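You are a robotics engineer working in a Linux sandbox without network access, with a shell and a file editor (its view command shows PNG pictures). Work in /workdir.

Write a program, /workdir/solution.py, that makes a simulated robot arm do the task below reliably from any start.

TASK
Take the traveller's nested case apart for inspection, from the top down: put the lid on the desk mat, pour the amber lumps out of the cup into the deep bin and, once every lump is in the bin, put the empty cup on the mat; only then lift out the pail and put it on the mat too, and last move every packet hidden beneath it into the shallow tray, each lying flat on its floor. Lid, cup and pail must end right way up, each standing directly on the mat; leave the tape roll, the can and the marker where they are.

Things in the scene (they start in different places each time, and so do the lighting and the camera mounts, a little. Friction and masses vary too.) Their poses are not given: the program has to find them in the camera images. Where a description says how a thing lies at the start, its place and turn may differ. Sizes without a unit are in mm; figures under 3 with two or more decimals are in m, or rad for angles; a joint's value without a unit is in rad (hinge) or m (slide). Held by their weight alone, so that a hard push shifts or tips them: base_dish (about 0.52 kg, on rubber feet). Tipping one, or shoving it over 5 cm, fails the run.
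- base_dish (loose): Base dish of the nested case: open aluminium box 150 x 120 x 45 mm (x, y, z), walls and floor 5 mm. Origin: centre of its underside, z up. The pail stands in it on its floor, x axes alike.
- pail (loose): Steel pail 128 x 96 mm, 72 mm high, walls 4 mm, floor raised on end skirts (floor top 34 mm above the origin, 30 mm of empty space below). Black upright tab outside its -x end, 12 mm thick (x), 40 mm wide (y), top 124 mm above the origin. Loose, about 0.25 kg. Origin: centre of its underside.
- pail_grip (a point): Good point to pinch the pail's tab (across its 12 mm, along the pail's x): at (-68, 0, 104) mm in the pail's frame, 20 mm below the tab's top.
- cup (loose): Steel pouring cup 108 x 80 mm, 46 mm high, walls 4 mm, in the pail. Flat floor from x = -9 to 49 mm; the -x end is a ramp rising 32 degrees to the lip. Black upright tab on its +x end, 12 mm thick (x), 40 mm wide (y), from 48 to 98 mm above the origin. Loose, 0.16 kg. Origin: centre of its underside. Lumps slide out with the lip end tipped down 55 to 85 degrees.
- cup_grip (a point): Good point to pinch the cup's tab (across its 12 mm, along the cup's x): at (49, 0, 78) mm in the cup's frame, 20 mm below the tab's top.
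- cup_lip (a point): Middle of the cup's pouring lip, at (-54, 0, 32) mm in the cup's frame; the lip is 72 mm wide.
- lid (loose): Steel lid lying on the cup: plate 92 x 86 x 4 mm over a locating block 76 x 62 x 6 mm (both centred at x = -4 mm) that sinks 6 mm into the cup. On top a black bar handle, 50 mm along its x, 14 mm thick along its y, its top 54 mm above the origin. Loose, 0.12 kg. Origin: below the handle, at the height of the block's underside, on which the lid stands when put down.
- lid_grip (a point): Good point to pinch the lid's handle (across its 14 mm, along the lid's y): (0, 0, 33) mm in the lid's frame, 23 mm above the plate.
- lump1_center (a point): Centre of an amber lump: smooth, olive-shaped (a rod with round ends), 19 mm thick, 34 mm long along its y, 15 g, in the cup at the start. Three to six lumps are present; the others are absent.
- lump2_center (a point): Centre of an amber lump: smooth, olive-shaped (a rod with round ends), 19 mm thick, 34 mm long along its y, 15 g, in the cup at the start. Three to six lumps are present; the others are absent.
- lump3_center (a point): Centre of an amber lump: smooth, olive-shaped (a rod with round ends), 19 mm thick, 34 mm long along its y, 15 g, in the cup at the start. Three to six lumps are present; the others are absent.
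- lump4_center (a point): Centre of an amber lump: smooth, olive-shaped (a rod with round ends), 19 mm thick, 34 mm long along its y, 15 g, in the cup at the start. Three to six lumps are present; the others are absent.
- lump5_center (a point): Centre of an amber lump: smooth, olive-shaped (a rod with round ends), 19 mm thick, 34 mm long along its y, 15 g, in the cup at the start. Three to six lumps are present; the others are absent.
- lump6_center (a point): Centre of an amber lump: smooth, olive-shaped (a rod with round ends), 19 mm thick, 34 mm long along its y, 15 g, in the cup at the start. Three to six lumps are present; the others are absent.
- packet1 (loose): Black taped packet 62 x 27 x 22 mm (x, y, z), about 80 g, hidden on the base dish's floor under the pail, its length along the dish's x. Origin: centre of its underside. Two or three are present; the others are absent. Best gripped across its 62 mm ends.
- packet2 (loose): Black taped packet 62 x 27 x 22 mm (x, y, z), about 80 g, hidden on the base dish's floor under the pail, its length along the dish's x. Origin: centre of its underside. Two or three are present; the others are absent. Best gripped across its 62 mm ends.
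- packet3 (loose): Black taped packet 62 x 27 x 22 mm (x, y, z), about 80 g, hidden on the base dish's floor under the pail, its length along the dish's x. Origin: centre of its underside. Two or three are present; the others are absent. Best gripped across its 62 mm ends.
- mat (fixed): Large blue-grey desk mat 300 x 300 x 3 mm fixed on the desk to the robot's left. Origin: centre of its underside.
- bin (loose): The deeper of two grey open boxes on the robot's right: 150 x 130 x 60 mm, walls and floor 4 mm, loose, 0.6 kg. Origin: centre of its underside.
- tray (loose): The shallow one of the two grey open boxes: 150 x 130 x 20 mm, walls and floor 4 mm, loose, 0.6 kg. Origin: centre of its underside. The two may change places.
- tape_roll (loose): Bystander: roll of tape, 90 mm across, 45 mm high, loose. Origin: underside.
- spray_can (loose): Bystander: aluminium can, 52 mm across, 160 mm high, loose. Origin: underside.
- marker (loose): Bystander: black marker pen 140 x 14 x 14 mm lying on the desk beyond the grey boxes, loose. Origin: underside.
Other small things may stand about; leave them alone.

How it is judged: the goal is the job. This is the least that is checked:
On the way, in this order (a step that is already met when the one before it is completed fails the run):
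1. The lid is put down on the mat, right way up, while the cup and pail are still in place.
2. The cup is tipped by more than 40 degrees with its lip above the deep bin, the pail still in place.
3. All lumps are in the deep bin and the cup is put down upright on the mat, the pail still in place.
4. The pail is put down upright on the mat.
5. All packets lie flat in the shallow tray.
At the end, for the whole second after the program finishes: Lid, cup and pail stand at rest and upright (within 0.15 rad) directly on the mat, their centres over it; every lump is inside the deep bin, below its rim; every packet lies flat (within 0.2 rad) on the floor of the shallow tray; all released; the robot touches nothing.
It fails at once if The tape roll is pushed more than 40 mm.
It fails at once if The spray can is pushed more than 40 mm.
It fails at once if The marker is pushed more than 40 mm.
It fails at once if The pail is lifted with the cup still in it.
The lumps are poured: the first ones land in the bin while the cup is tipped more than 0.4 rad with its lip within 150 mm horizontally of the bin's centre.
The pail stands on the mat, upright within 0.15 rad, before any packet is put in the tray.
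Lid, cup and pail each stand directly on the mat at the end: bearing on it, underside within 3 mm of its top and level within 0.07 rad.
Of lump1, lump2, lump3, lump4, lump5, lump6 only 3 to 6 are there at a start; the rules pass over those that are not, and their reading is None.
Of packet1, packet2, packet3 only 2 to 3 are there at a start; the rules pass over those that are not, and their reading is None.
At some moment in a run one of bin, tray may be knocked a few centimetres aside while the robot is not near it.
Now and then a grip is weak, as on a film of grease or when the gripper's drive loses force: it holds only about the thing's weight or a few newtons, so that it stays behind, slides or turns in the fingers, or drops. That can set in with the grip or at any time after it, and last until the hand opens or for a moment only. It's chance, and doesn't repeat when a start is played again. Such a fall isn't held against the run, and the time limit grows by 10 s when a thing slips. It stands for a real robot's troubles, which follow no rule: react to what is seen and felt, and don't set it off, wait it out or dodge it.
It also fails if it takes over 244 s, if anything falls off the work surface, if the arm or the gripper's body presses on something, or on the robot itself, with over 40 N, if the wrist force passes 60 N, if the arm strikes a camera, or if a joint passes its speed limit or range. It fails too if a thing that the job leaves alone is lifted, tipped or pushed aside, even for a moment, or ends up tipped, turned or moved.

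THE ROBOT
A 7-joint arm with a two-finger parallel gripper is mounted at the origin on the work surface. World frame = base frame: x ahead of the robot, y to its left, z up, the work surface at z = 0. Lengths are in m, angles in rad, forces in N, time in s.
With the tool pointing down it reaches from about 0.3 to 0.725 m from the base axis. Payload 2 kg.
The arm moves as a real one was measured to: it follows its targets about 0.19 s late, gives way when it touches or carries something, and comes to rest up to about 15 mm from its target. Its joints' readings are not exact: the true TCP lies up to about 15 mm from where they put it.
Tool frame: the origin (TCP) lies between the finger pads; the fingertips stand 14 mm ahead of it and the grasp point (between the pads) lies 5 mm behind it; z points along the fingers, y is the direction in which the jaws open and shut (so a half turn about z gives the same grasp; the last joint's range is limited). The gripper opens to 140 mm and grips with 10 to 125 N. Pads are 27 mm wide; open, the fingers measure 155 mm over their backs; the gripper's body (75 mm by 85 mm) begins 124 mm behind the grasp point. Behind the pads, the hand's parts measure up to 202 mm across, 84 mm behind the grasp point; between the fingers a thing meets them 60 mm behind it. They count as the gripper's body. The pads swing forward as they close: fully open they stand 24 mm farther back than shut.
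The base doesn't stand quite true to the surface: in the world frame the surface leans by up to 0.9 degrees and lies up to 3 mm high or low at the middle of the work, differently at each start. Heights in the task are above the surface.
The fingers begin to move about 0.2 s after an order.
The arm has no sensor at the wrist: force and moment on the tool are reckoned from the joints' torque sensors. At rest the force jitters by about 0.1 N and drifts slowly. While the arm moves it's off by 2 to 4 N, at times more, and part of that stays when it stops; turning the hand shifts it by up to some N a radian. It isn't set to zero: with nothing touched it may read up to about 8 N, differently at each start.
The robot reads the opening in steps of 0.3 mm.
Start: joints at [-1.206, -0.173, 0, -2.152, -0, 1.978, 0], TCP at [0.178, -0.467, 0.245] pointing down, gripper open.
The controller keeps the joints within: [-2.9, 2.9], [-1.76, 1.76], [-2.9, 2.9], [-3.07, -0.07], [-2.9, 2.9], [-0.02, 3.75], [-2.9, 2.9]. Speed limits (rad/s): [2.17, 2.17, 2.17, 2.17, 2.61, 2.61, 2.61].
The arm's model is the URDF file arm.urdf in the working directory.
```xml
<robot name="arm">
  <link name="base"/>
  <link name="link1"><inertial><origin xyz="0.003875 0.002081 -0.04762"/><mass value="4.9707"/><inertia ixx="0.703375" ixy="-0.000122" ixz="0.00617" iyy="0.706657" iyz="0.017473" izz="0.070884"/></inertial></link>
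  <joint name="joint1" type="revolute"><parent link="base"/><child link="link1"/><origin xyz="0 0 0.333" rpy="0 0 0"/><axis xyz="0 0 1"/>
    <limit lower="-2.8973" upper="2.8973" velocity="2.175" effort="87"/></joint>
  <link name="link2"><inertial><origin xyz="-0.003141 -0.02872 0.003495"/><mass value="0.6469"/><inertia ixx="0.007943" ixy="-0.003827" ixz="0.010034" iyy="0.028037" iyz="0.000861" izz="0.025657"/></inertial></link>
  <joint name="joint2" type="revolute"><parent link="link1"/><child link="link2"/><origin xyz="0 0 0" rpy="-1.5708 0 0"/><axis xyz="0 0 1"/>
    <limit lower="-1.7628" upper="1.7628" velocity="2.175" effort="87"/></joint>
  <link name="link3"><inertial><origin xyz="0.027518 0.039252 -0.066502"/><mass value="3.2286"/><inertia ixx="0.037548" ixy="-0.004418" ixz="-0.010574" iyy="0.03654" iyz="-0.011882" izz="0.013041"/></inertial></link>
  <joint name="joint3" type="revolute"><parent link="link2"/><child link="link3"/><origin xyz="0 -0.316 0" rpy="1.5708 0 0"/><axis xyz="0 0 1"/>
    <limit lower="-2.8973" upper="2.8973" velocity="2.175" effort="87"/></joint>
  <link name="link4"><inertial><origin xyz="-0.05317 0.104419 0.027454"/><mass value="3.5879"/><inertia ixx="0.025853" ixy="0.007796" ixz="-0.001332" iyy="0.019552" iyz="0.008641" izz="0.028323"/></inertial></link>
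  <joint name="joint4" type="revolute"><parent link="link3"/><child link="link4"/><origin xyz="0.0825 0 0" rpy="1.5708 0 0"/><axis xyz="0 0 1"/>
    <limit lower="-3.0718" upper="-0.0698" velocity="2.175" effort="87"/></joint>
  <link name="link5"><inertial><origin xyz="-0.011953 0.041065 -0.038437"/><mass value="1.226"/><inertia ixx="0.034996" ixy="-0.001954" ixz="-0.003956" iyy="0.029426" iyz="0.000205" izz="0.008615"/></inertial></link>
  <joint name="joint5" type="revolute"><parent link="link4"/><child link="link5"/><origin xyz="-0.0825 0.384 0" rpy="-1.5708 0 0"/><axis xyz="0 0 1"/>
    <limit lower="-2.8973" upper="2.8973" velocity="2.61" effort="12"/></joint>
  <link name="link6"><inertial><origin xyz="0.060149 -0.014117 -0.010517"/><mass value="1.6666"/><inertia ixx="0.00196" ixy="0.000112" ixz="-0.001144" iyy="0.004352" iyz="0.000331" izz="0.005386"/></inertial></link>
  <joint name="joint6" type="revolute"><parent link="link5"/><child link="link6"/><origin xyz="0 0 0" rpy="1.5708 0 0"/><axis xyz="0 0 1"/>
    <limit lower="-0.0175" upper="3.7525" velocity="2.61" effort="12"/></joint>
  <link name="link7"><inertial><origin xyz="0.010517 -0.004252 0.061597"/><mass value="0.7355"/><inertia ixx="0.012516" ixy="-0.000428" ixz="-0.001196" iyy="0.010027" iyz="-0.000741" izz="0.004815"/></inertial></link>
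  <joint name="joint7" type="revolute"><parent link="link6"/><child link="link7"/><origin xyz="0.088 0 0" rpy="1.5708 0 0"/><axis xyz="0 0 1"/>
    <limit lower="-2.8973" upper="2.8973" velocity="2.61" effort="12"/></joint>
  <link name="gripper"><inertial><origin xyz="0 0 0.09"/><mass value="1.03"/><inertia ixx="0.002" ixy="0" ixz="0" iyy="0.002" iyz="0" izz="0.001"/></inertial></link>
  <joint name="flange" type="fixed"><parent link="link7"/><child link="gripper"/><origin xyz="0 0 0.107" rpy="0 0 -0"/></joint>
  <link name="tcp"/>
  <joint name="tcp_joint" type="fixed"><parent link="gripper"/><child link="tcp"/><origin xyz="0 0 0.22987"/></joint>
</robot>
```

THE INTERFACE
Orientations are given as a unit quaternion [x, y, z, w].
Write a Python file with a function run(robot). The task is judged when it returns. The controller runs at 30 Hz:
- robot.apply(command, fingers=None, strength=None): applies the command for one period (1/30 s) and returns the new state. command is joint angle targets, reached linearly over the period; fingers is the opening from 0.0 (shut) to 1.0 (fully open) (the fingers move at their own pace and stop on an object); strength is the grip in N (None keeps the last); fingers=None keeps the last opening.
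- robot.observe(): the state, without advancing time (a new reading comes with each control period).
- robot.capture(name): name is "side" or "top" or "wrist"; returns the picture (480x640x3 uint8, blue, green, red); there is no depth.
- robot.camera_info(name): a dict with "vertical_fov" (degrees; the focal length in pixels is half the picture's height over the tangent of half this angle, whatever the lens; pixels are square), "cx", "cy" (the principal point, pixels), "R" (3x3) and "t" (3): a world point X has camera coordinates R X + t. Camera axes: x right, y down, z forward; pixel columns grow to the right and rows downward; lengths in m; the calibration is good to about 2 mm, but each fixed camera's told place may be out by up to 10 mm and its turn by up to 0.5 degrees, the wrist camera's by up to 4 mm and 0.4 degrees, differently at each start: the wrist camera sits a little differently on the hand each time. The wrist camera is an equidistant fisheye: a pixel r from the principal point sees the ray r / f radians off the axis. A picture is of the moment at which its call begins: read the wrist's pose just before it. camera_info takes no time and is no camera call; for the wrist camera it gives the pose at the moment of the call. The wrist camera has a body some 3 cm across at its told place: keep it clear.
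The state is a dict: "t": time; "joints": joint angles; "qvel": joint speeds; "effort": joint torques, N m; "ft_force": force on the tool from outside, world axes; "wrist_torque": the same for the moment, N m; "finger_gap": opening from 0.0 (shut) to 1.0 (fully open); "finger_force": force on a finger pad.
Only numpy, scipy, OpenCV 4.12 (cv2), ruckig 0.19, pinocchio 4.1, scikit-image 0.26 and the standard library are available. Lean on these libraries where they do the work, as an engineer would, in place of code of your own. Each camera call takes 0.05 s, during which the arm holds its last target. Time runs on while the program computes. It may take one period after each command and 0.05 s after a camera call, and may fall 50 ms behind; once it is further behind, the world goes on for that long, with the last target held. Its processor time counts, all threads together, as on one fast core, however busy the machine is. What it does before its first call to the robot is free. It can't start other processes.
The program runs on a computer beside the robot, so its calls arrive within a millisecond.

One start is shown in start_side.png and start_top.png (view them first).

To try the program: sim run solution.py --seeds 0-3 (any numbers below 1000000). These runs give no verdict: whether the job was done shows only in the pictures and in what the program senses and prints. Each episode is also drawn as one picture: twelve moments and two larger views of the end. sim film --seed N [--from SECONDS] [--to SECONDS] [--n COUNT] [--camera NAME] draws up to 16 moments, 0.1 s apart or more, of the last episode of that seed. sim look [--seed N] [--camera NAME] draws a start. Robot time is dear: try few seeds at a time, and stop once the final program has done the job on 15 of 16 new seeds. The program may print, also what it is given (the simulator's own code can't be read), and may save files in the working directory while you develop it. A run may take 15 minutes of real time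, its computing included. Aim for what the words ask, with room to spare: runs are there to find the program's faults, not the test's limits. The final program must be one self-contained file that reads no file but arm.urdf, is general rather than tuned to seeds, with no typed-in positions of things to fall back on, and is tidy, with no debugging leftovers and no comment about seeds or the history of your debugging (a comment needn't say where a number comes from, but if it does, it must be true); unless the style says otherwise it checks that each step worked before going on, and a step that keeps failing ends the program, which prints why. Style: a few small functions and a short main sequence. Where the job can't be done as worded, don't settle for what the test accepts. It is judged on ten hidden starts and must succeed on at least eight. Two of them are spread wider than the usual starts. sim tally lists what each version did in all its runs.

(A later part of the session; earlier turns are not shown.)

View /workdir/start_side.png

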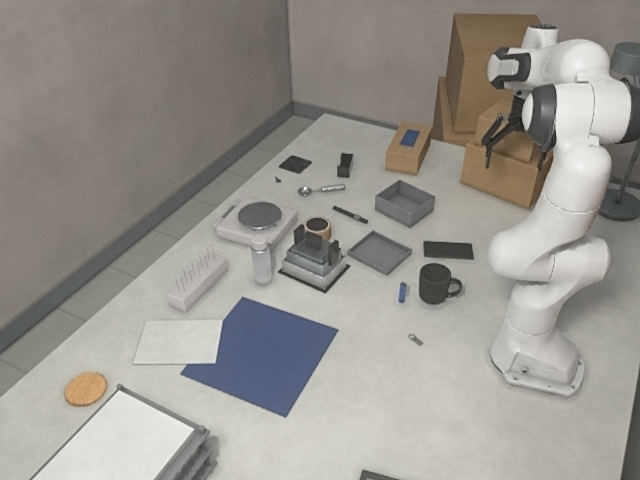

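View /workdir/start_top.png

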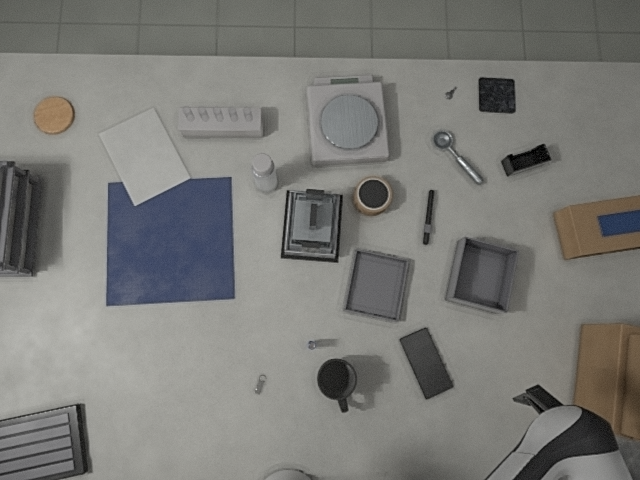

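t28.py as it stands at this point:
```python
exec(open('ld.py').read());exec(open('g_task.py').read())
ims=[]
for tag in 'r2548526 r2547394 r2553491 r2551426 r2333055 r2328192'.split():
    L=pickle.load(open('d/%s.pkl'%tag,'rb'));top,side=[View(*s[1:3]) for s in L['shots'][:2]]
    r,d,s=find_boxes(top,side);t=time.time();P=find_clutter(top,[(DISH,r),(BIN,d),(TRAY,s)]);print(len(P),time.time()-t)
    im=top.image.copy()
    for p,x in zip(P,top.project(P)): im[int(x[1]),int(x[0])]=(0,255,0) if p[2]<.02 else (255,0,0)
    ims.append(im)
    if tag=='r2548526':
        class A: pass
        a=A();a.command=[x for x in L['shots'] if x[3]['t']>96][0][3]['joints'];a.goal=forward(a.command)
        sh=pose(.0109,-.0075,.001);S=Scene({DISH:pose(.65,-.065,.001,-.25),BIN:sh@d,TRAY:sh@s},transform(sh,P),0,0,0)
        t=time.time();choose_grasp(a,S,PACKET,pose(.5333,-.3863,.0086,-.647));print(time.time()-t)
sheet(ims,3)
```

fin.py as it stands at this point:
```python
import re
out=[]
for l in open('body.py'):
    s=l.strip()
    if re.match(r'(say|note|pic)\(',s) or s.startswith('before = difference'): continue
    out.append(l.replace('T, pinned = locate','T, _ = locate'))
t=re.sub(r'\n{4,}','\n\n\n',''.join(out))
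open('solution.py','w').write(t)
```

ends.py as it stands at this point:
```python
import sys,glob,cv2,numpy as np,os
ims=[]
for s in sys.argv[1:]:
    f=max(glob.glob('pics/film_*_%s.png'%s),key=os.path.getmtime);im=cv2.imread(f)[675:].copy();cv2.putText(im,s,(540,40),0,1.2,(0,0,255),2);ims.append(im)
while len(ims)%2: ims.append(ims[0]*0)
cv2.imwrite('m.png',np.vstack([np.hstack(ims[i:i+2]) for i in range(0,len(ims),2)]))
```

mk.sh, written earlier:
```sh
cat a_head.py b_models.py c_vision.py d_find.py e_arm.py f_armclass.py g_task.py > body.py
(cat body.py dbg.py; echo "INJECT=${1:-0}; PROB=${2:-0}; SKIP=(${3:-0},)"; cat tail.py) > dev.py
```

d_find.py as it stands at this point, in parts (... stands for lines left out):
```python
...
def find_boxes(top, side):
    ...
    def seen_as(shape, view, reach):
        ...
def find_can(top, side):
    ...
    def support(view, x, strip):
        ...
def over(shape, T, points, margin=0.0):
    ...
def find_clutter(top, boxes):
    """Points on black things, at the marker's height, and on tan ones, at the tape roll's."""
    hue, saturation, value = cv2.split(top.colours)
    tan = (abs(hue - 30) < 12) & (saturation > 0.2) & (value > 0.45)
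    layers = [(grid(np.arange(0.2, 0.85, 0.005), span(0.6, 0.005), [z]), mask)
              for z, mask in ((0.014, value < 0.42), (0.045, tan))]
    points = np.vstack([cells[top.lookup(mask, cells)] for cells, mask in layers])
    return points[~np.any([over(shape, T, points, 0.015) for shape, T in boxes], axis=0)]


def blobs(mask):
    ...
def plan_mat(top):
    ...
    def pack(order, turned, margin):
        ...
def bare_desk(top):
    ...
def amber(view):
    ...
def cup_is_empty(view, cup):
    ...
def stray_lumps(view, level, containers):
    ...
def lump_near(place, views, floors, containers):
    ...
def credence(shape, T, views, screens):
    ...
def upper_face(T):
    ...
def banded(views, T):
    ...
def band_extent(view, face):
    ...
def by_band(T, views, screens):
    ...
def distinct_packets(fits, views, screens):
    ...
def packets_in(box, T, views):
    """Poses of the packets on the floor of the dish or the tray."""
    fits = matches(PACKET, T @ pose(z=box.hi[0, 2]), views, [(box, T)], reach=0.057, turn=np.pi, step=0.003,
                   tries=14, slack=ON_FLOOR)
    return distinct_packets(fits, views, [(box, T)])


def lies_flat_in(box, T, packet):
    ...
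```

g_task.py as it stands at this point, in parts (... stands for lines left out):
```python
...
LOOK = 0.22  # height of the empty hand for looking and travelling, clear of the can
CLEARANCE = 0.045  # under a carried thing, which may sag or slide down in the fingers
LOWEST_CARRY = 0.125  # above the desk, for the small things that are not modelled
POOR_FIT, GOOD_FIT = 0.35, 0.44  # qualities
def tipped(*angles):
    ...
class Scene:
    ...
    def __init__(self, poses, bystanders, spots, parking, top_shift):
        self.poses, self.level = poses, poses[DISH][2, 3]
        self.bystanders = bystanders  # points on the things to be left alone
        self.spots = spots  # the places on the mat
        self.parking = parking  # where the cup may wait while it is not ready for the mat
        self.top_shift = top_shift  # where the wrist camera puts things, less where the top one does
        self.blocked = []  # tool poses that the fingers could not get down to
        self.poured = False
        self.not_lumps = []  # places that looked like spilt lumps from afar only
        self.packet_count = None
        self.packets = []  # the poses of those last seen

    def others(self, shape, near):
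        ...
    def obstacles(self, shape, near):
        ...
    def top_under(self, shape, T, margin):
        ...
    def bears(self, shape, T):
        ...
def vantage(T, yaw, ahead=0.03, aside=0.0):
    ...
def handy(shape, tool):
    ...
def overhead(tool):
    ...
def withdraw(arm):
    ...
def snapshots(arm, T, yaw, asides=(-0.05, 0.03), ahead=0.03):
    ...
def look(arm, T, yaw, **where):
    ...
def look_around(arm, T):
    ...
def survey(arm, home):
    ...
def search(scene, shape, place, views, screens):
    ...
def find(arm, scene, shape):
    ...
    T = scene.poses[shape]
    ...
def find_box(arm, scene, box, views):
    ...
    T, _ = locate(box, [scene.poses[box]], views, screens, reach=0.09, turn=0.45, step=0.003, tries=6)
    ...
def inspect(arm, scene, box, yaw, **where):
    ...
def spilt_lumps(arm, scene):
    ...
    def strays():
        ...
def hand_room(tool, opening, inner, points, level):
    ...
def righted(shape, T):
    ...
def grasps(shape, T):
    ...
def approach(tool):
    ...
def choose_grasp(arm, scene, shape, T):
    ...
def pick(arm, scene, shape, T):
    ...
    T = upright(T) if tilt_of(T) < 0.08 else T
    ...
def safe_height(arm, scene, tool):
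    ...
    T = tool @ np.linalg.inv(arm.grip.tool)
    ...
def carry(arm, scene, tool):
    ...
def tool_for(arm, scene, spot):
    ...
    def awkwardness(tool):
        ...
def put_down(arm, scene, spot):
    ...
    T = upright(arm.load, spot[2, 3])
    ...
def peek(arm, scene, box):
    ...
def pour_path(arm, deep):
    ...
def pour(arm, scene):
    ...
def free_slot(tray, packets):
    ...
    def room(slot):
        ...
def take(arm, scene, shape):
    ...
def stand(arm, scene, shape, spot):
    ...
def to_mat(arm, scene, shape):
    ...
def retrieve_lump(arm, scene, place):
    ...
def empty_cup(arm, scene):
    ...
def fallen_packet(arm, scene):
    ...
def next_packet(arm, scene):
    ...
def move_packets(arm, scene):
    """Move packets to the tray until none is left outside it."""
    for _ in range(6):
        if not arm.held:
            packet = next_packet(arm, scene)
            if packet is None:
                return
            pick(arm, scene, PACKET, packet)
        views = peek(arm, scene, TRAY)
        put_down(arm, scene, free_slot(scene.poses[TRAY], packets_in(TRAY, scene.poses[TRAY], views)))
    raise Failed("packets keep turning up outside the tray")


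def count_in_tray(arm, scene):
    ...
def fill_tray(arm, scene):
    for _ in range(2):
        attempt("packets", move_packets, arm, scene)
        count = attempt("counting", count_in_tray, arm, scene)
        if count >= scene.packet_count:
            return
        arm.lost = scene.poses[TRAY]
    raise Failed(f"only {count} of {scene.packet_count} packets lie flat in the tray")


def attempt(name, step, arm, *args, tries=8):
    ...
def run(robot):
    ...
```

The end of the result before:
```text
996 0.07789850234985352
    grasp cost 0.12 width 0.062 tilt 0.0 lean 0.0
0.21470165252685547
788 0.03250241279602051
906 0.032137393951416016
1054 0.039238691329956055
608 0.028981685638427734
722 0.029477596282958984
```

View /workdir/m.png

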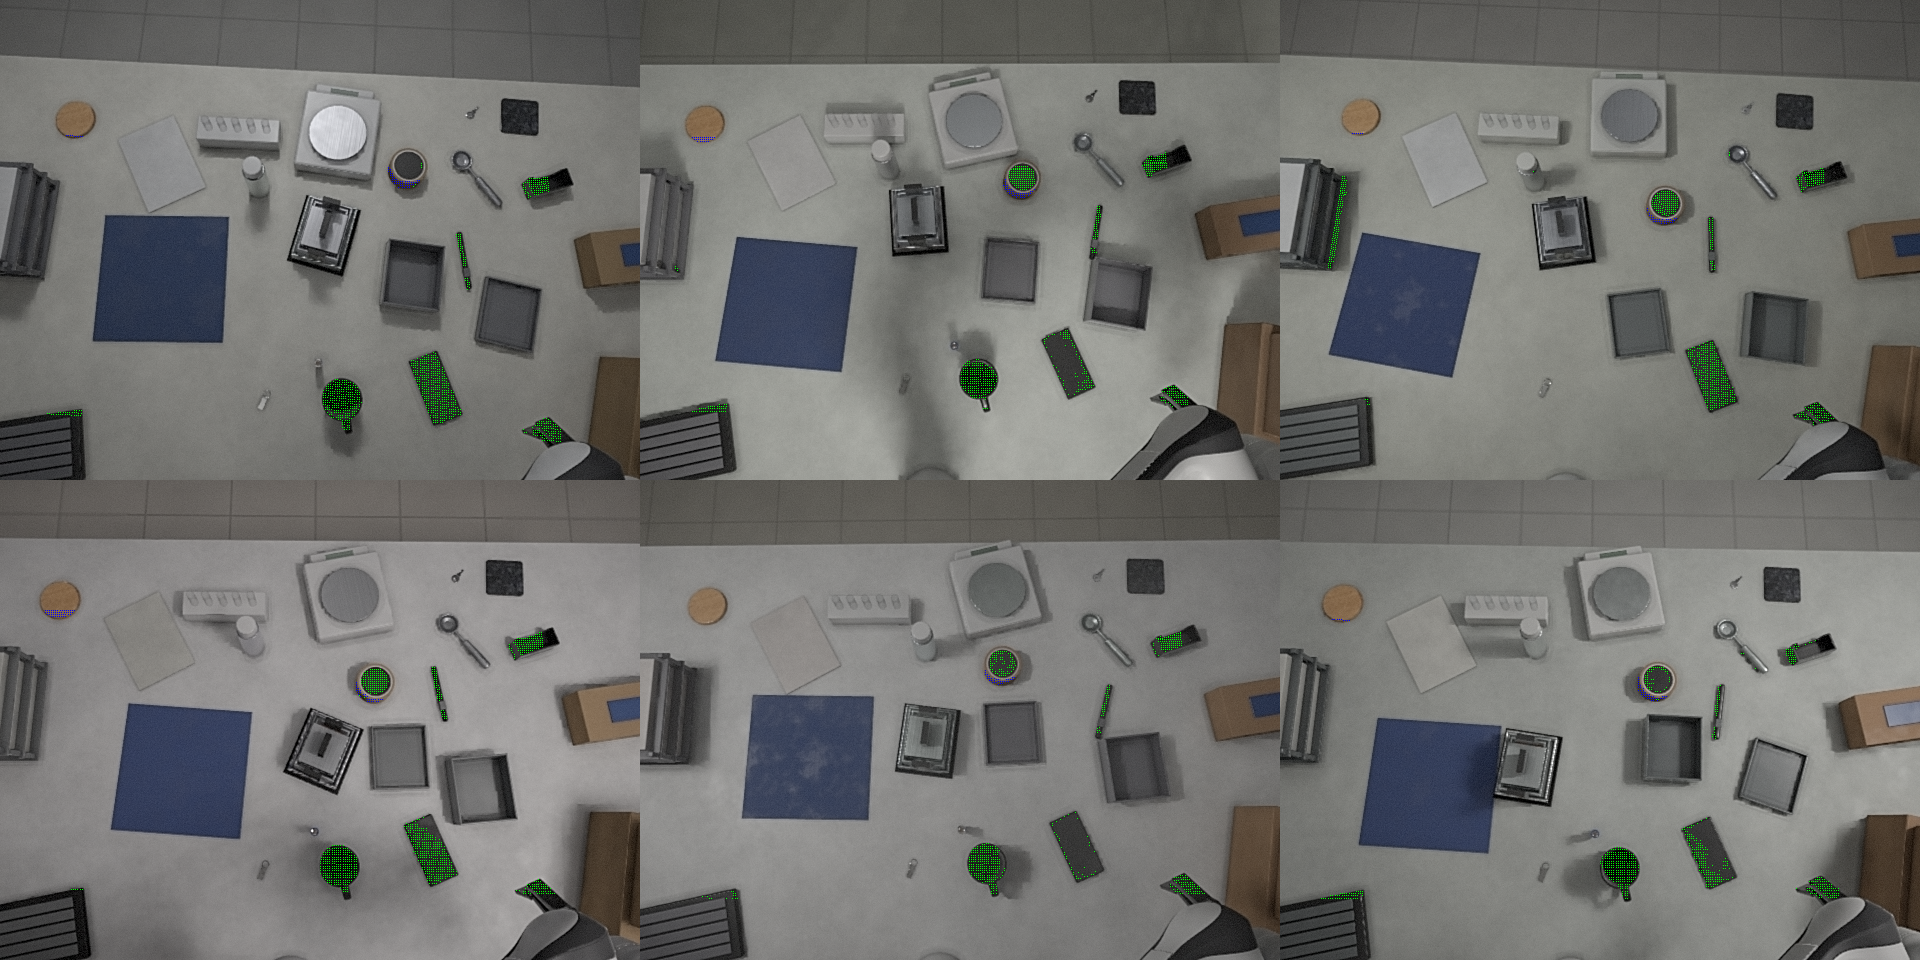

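```bash
cd /workdir && python3 - <<'E'
def sub(f,a,b):
    s=open(f).read(); assert s.count(a)==1,(f,a,s.count(a)); open(f,'w').write(s.replace(a,b))
sub('d_find.py','''    """Points on black things, at the marker's height, and on tan ones, at the tape roll's."""''','''    """Points on black things, just above the marker's height, and on tan ones, at the tape roll's."""''')
sub('d_find.py','''    layers = [(grid(np.arange(0.2, 0.85, 0.005), span(0.6, 0.005), [z]), mask)
              for z, mask in ((0.014, value < 0.42), (0.045, tan))]
    points = np.vstack([cells[top.lookup(mask, cells)] for cells, mask in layers])
''','''    black = cv2.erode(cv2.dilate(np.uint8(value < 0.42), np.ones((13, 13))), np.ones((9, 9))) > 0
    layers = [(grid(np.arange(0.2, 0.85, 0.005), span(0.6, 0.005), [z]), mask)
              for z, mask in ((0.018, black), (0.045, tan))]
    points = np.vstack([cells[top.lookup(mask, cells)] for cells, mask in layers])
''')
E
python3 t28.py; sh mk.sh 0; python3 fin.py; grep -n "say(\|note(\|pic(\|show(" solution.py; awk 'length>120' solution.py; sed -n '/^def survey/,/^def spilt/p' solution.py
```

```text
1469 0.05790448188781738
    grasp cost 0.37 width 0.062 tilt 0.0 lean 0.0
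0.19622087478637695
1381 0.028109073638916016
1377 0.02785181999206543
1526 0.026007413864135742
1251 0.028283357620239258
1429 0.0323491096496582
def survey(arm, home):
    """Find everything; at home the arm is out of the fixed cameras' way."""
    if apart(arm.goal, home) > 0.01:
        arm.move(home)
        arm.rest()
    top, side = arm.fixed_view("top"), arm.fixed_view("side")
    pictures = [arm.snapshot()]
    rough, deep, shallow = find_boxes(top, side)
    pictures += snapshots(arm, rough, wrap(yaw_of(rough), np.pi), (-0.08, 0.06))
    arm.calibrate(pictures)
    views = [arm.view(picture) for picture in pictures[1:]]
    case, _ = locate(CASE, both_ways(rough), views, reach=0.039, rise=0.016, step=0.003)
    case, score = locate(CASE, [case], views, rise=0.008, tries=6)
    if score < POOR_FIT:
        raise Mishap("the wrist camera does not show the case")
    case = upright(case)
    shift = pose(*case[:3, 3] - rough[:3, 3])
    poses = {shape: case @ pose(z=z) for shape, z in NESTING.items()} | {BIN: shift @ deep, TRAY: shift @ shallow}
    spots = {shape: shift @ T for shape, T in plan_mat(top).items()}
    parking = bare_desk(top)
    parking = spots[CUP] if parking is None else shift @ parking
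    bystanders = np.vstack([find_can(top, side), find_clutter(top, [(DISH, rough), (BIN, deep), (TRAY, shallow)])])
    return Scene(poses, transform(shift, bystanders), spots, parking, shift[:3, 3])


def search(scene, shape, place, views, screens):
    """The pose of a thing that lies somewhere about a place, perhaps toppled."""
    fits = matches(shape, scene.poses[shape], views, screens, reach=0.012, rise=0.008, tries=6)
    for attitudes in ([(0, 0)] + tipped(0.35), tipped(0.7, 1.1, np.pi / 2)):
        fits += rummage(shape, upright(place, scene.level), views, screens, attitudes, (0, 0.025, 0.06))
        T, score = max(((X, score * scene.bears(shape, X) * credence(shape, X, views, screens))
                        for X, score in fits), key=lambda fit: fit[1])
        if score > 0.55:
            break
    if score < GOOD_FIT:
        raise Mishap("it is nowhere to be seen")
    return T


def find(arm, scene, shape):
    """Look for the lid, the cup or the pail, and note its pose; gives that and the views."""
    T = scene.poses[shape]
    if arm.lost is not None:
        place = arm.lost @ pose(*shape.middle)
        views = look_around(arm, place)
        T = search(scene, shape, place, views, scene.others(shape, place))
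    else:
        views = look(arm, T, yaw_of(handy(shape, upright(T) @ GRIPS[shape][0].tool)))
        screens = scene.others(shape, T)
        seen, score = locate(shape, [T], views, screens, reach=0.012, rise=0.008, tries=6)
        if score > GOOD_FIT and tilt_of(seen) < 0.03:
            T = upright(seen, T[2, 3])  # it stands as it was left, so its height is known better than it is seen
        else:
            T = search(scene, shape, T, views, screens)
    scene.poses[shape] = T
    return T, views


def find_box(arm, scene, box, views):
    """Note the pose of the dish, the bin or the tray, which may have been knocked; tell if it was seen."""
    screens = [(arm.held, arm.load)] if arm.held else []
    T, _ = locate(box, [scene.poses[box]], views, screens, reach=0.09, turn=0.45, step=0.003, tries=6)
    T, score = locate(box, [upright(T, scene.level)], views, screens, reach=0.016, rise=0.008, tries=8)
    if score > GOOD_FIT:
        scene.poses[box] = upright(T)
    return score > GOOD_FIT


def inspect(arm, scene, box, yaw, **where):
    """The packets in the dish or the tray."""
    views = look(arm, scene.poses[box], yaw, **where)
    if not find_box(arm, scene, box, views):
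        raise Mishap("the box is not where it was")
    return packets_in(box, scene.poses[box], views)


def spilt_lumps(arm, scene):
```

```bash
cd /workdir && sim run solution.py --seeds 200-203 2>&1 | tee f2.txt; sim run solution.py --seeds 204-207 2>&1 | tee -a f2.txt; sim tally | tail -1; python3 ends.py 200 201 202 203 204 205 206 207
```

View /workdir/m.png

```text
seed 200: ran (119.49 s, 7.84 s of it while the program computed)
  peaks (forces smoothed over 0.04 s; joint_speed as a share of its limit): {'wrist_N': 9.34, 'joint_speed': 0.52}
  printed:
    Done.
seed 201: ran (118.17 s, 6.4 s of it while the program computed)
  peaks (forces smoothed over 0.04 s; joint_speed as a share of its limit): {'wrist_N': 9.18, 'joint_speed': 0.52}
  printed:
    Done.
seed 202: ran (129.38 s, 8.3 s of it while the program computed)
  peaks (forces smoothed over 0.04 s; joint_speed as a share of its limit): {'wrist_N': 15.02, 'joint_speed': 0.53}
  printed:
    86 s, packets: the fingers closed to 0 mm
    Done.
seed 203: ran (116.18 s, 6.88 s of it while the program computed)
  peaks (forces smoothed over 0.04 s; joint_speed as a share of its limit): {'wrist_N': 12.11, 'joint_speed': 0.51}
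  printed:
    Done.
seed 200 drawn, picture: /workdir/pics/film_54_200.png
seed 201 drawn, picture: /workdir/pics/film_54_201.png
seed 202 drawn, picture: /workdir/pics/film_54_202.png
seed 203 drawn, picture: /workdir/pics/film_54_203.png
4 run
seed 204: ran (132.36 s, 6.72 s of it while the program computed)
  peaks (forces smoothed over 0.04 s; joint_speed as a share of its limit): {'wrist_N': 10.25, 'joint_speed': 0.51}
  printed:
    Done.
seed 205: ran (133.87 s, 8.35 s of it while the program computed)
  peaks (forces smoothed over 0.04 s; joint_speed as a share of its limit): {'wrist_N': 7.62, 'joint_speed': 0.54}
  printed:
    102 s, packets: it slipped out of the fingers
    Done.
seed 206: ran (121.33 s, 7.2 s of it while the program computed)
  peaks (forces smoothed over 0.04 s; joint_speed as a share of its limit): {'wrist_N': 10.22, 'joint_speed': 0.51}
  printed:
    Done.
seed 207: ran (140.56 s, 6.83 s of it while the program computed)
  peaks (forces smoothed over 0.04 s; joint_speed as a share of its limit): {'wrist_N': 8.1, 'joint_speed': 0.52}
  printed:
    Done.
seed 204 drawn, picture: /workdir/pics/film_58_204.png
seed 205 drawn, picture: /workdir/pics/film_58_205.png
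seed 206 drawn, picture: /workdir/pics/film_58_206.png
seed 207 drawn, picture: /workdir/pics/film_58_207.png
4 run
version 14, solution.py as it stands: 8 runs, on seeds 200-207; peak wrist force 15 N, highest fall 84 mm, largest shift of a thing to be left alone 0 mm
```

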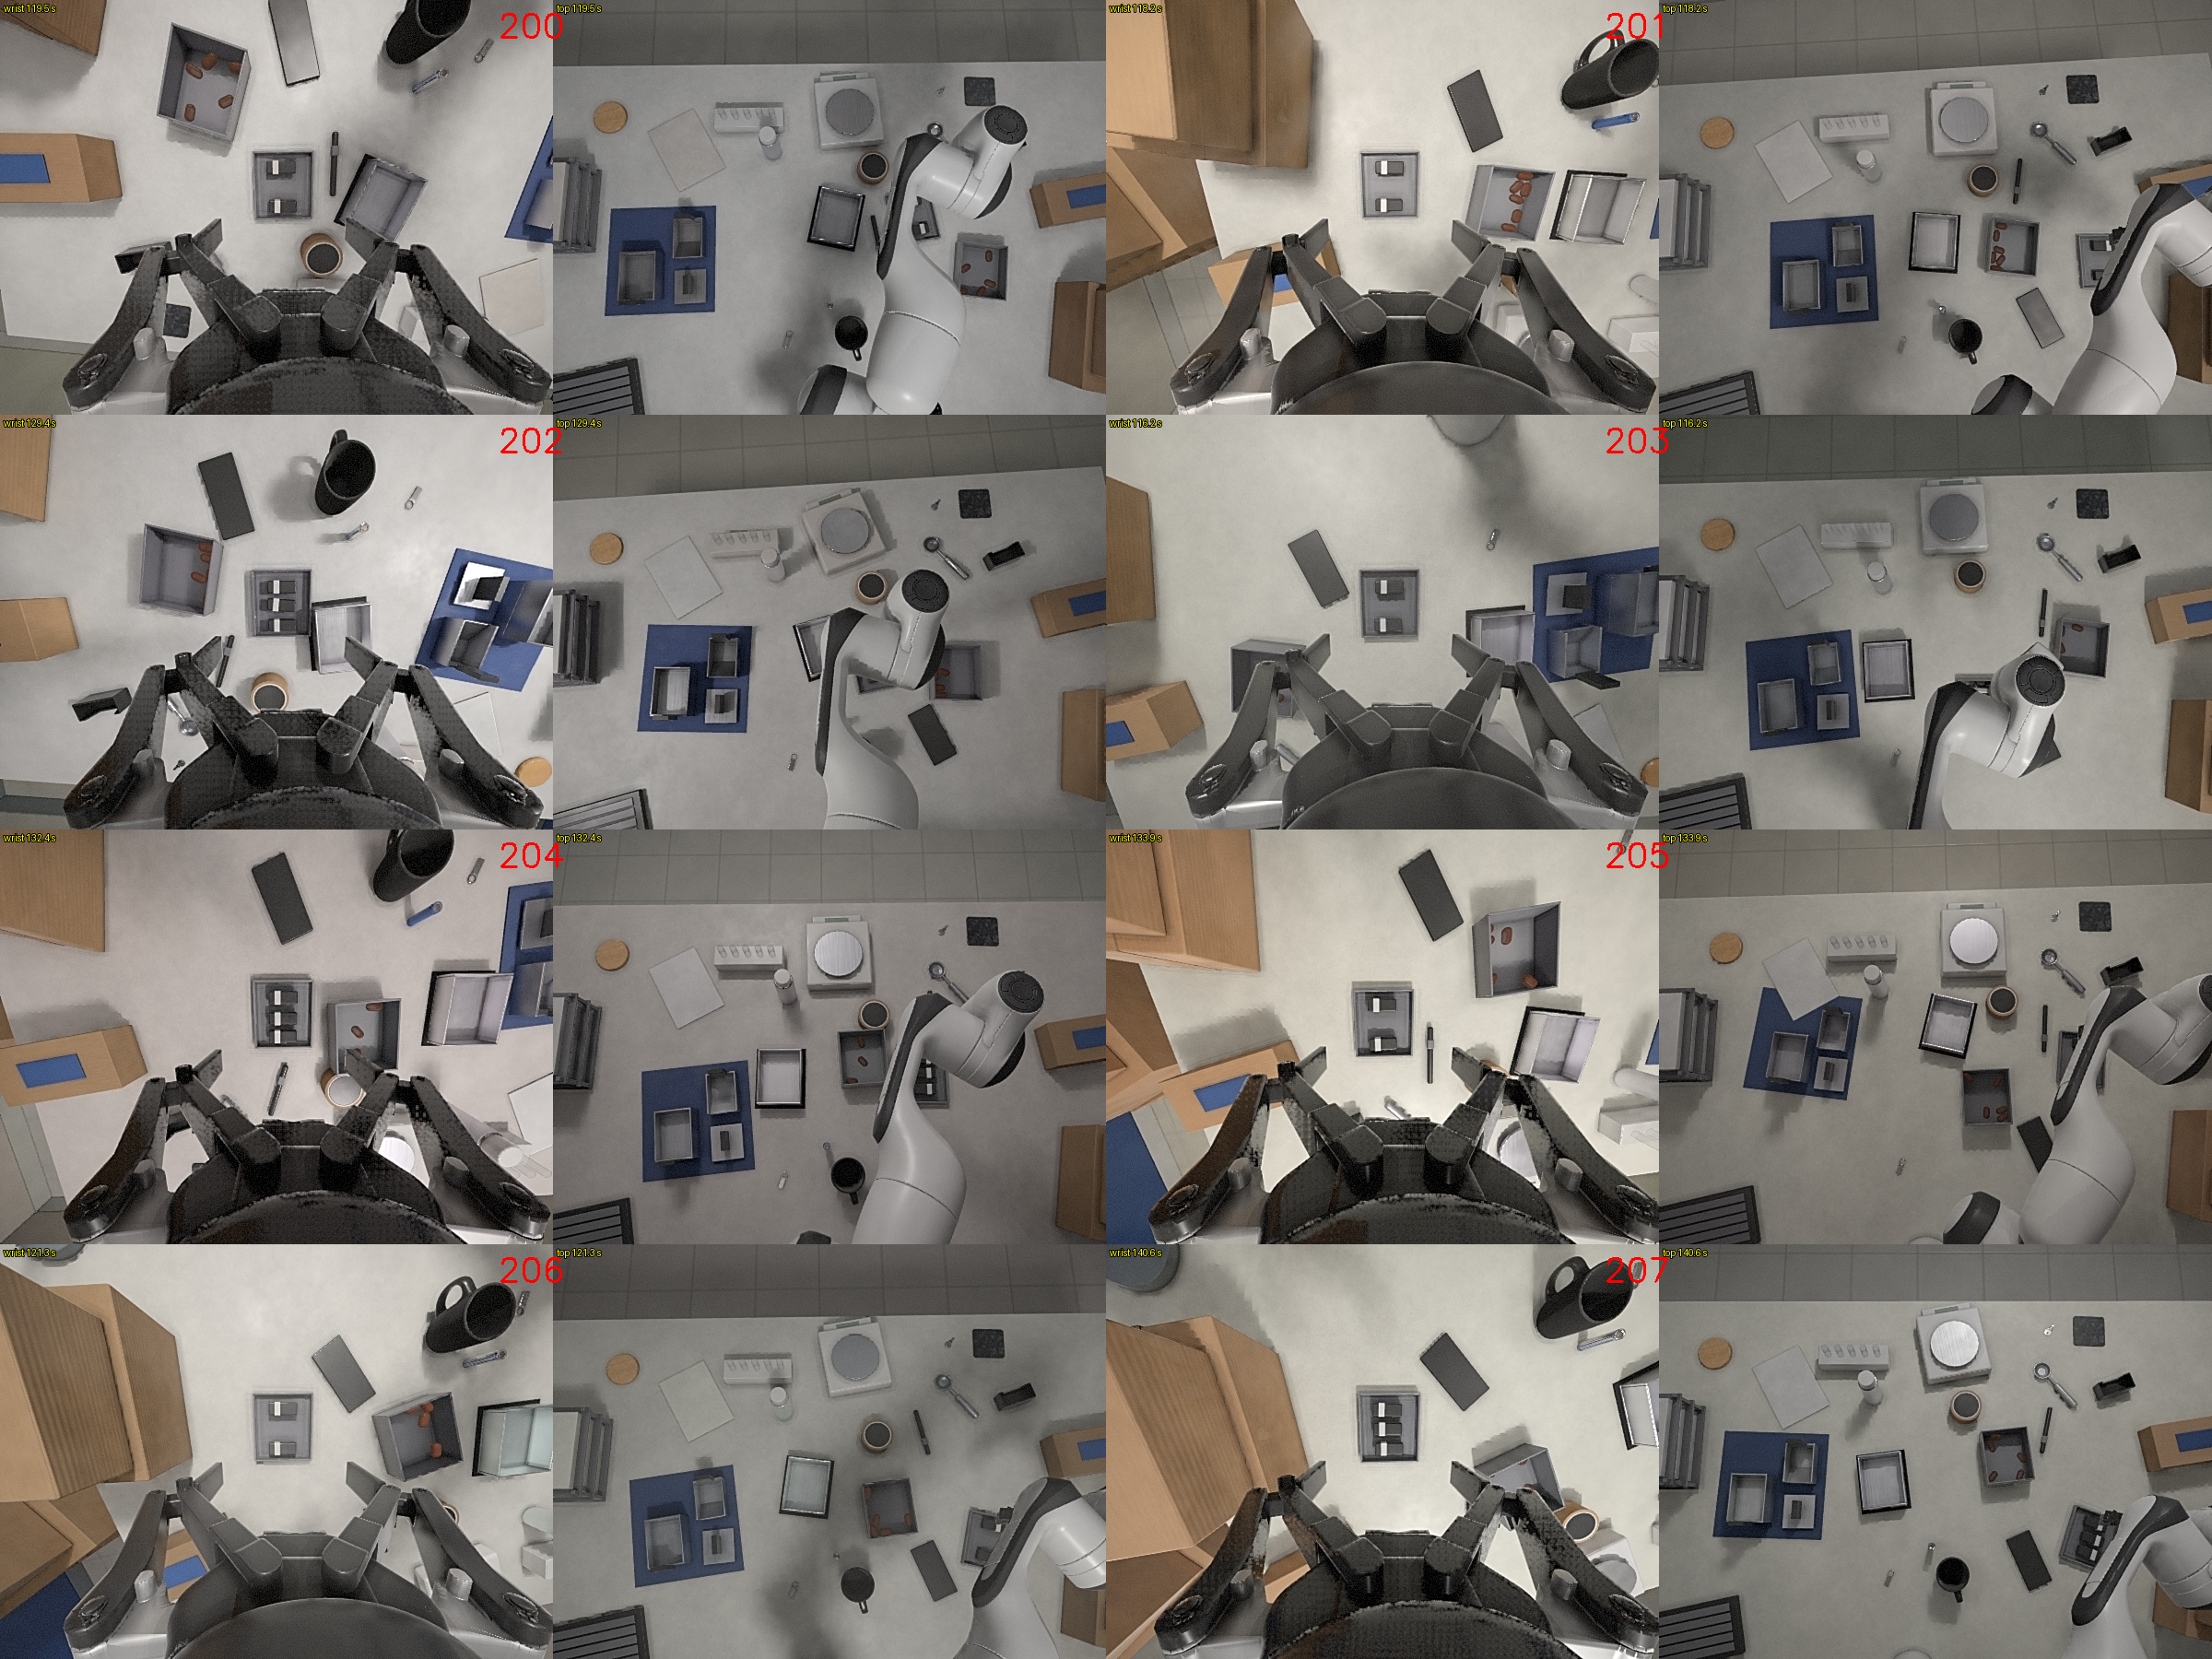

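```bash
cd /workdir && sim film --seed 202 --from 78 --to 93 --n 16 --camera wrist; sim film --seed 205 --from 97 --to 112 --n 16 --camera wrist
```

```text
picture: /workdir/pics/part_9_202.png
picture: /workdir/pics/part_10_205.png
```

View /workdir/pics/part_9_202.png

View /workdir/pics/part_10_205.png

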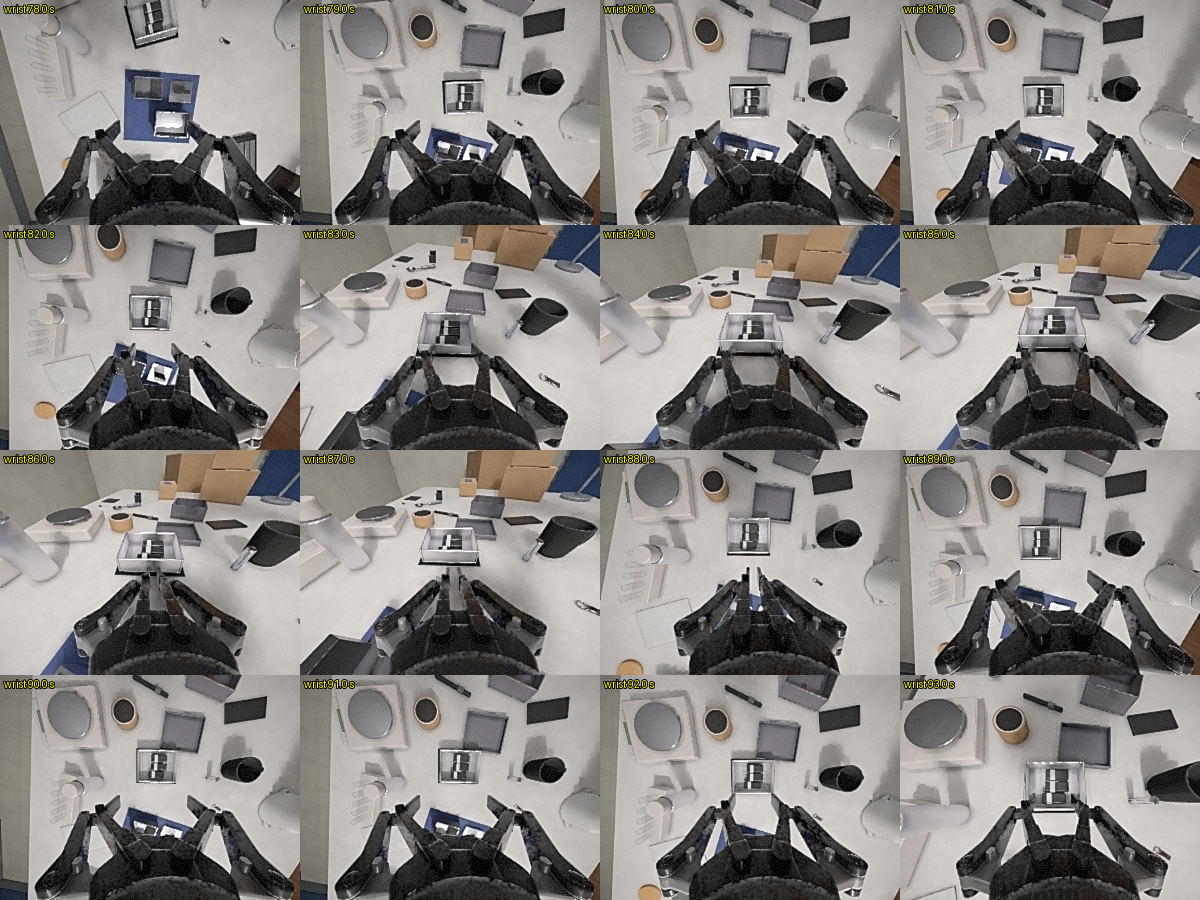

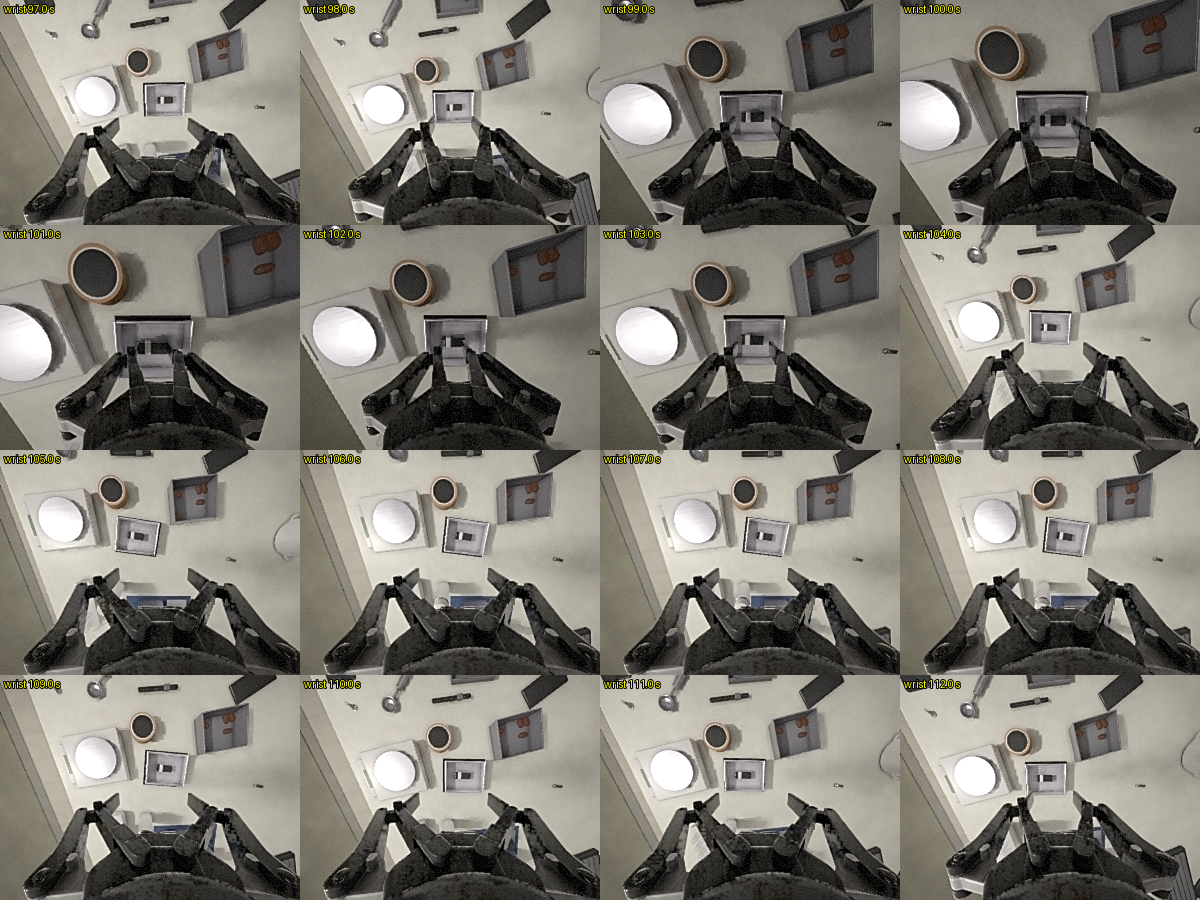

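```bash
cd /workdir && python3 - <<'E'
def sub(f,a,b):
    s=open(f).read(); assert s.count(a)==1,(f,a,s.count(a)); open(f,'w').write(s.replace(a,b))
sub('d_find.py','    return distinct_packets(fits, views, [(box, T)])','    return distinct_packets([fit for fit in fits if lies_flat_in(box, T, fit[0])], views, [(box, T)])')
sub('g_task.py','''    if arm.lost is not None:
        packet = fallen_packet(arm, scene)
        if packet is not None:
            return packet
        arm.lost = None
    scene.packets = inspect(arm, scene, DISH, yaw_of(handy(PACKET, scene.poses[DISH] @ GRIPS[PACKET][0].tool)))
    say(arm, 'packets', *map(show, scene.packets))
    if scene.packet_count is None and len(scene.packets) < 2:
        raise Mishap("the dish shows fewer than two packets")
    scene.packet_count = scene.packet_count or len(scene.packets)
    return''','''    in_dish = inspect(arm, scene, DISH, yaw_of(handy(PACKET, scene.poses[DISH] @ GRIPS[PACKET][0].tool)))
    say(arm, 'packets', *map(show, in_dish))
    if scene.packet_count is None and len(in_dish) < 2:
        raise Mishap("the dish shows fewer than two packets")
    scene.packet_count = scene.packet_count or len(in_dish)
    if arm.lost is not None and len(in_dish) + scene.in_tray < scene.packet_count:
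        packet = fallen_packet(arm, scene)
        if packet is not None:
            return packet
    scene.packets, arm.lost = in_dish, None
    return''')
sub('g_task.py','''        self.packet_count = None
''','''        self.packet_count, self.in_tray = None, 0
''')
sub('g_task.py','''packets_in(TRAY, scene.poses[TRAY], views)))
''','''packets_in(TRAY, scene.poses[TRAY], views)))
        scene.in_tray += 1
''')
sub('g_task.py','''        count = attempt("counting", count_in_tray, arm, scene)
        if count >= scene.packet_count:
            return
        arm.lost = scene.poses[TRAY]
    raise Failed(f"only {count} of''','''        scene.in_tray = attempt("counting", count_in_tray, arm, scene)
        if scene.in_tray >= scene.packet_count:
            return
        arm.lost = scene.poses[TRAY]  # the missing one is looked for about the tray
    raise Failed(f"only {scene.in_tray} of''')
E
cat > t29.py <<'E'
for f in 'a_head b_models c_vision d_find e_arm f_armclass g_task dbg'.split(): exec(open(f+'.py').read())
def say(*a):pass
def note(*a):pass
class R:
    q=np.array([-1.206,-.173,0,-2.152,0,1.978,0]);t=0
    def observe(s): return dict(t=s.t,joints=s.q,qvel=np.zeros(7),ft_force=np.zeros(3),finger_gap=.08,finger_force=60)
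    def apply(s,q,f,st):
        s.v=max(getattr(s,'v',0),abs(q-s.q).max()*30);s.q=q;s.t+=1/30;return s.observe()
def P(r,b,y=0,z=0): return pose(r*np.cos(b),r*np.sin(b),z,y)
def trial(case,box,mat):
    arm=Arm(R());S=Scene({s:case@pose(z=z) for s,z in NESTING.items()}|{BIN:box,TRAY:box},np.array([[.8,.12,.16]]),0,0,0)
    stage='survey'
    try:
        for y in(-.08,.06): arm.move(vantage(case,wrap(yaw_of(case),np.pi),.03,y))
        for s in (LID,CUP,PAIL,PACKET):
            stage='pick%d'%(LID,CUP,PAIL,PACKET).index(s);arm.held=None;T=S.poses.get(s,case@pose(z=.005));withdraw(arm)
            for y in(-.05,.03): arm.move(vantage(T,yaw_of(handy(s,T@GRIPS[s][0].tool)),.03,y))
            tool,g=choose_grasp(arm,S,s,T)
            for X in (*approach(tool),tool): arm.move(X)
            if np.pi-tilt_of(tool)>.01: print('   lean',stage,round(np.pi-tilt_of(tool),2))
            arm.held,arm.grip=s,g._replace(width=.012);arm.rise(safe_height(arm,S,arm.goal))
            if s in(CUP,PACKET):
                stage+='peek';carry(arm,S,vantage(box,bearing(box)+np.pi/2,ahead=.115))
            if s is CUP:
                stage='pour';assert np.allclose(g.tool,GRIPS[CUP][0].tool,atol=.05),'flipped';p=pour_path(arm,box);carry(arm,S,p[0]);arm.follow(p);arm.follow(p[::-1])
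            stage+='put';spot=box@pose(.042,0,.004,np.pi/2) if s is PACKET else mat
            tool=tool_for(arm,S,spot);carry(arm,S,tool);arm.move(tool);S.poses.pop(s,None)
        return None if arm.robot.v<2.1 else 'speed %.2f'%arm.robot.v
    except (Mishap,AssertionError) as e: return stage+' '+str(e)
rng=np.random.default_rng(0);bad=0
for k in range(120):
    a=(rng.uniform(.42,.72),rng.uniform(-.3,.35),rng.uniform(-.8,.8));b=(rng.uniform(.38,.72),rng.uniform(-1,-.2),rng.uniform(-.7,.7));m=(rng.uniform(.42,.72),rng.uniform(.25,.95),rng.uniform(-.5,.5))
    r=trial(P(*a),P(*b),P(*m))
    if r: bad+=1;print(np.round(a,2),np.round(b,2),np.round(m,2),r)
print(bad)
E
time python3 t29.py
```

```text
0

real	1m52.966s
user	1m53.320s
sys	0m0.200s
```

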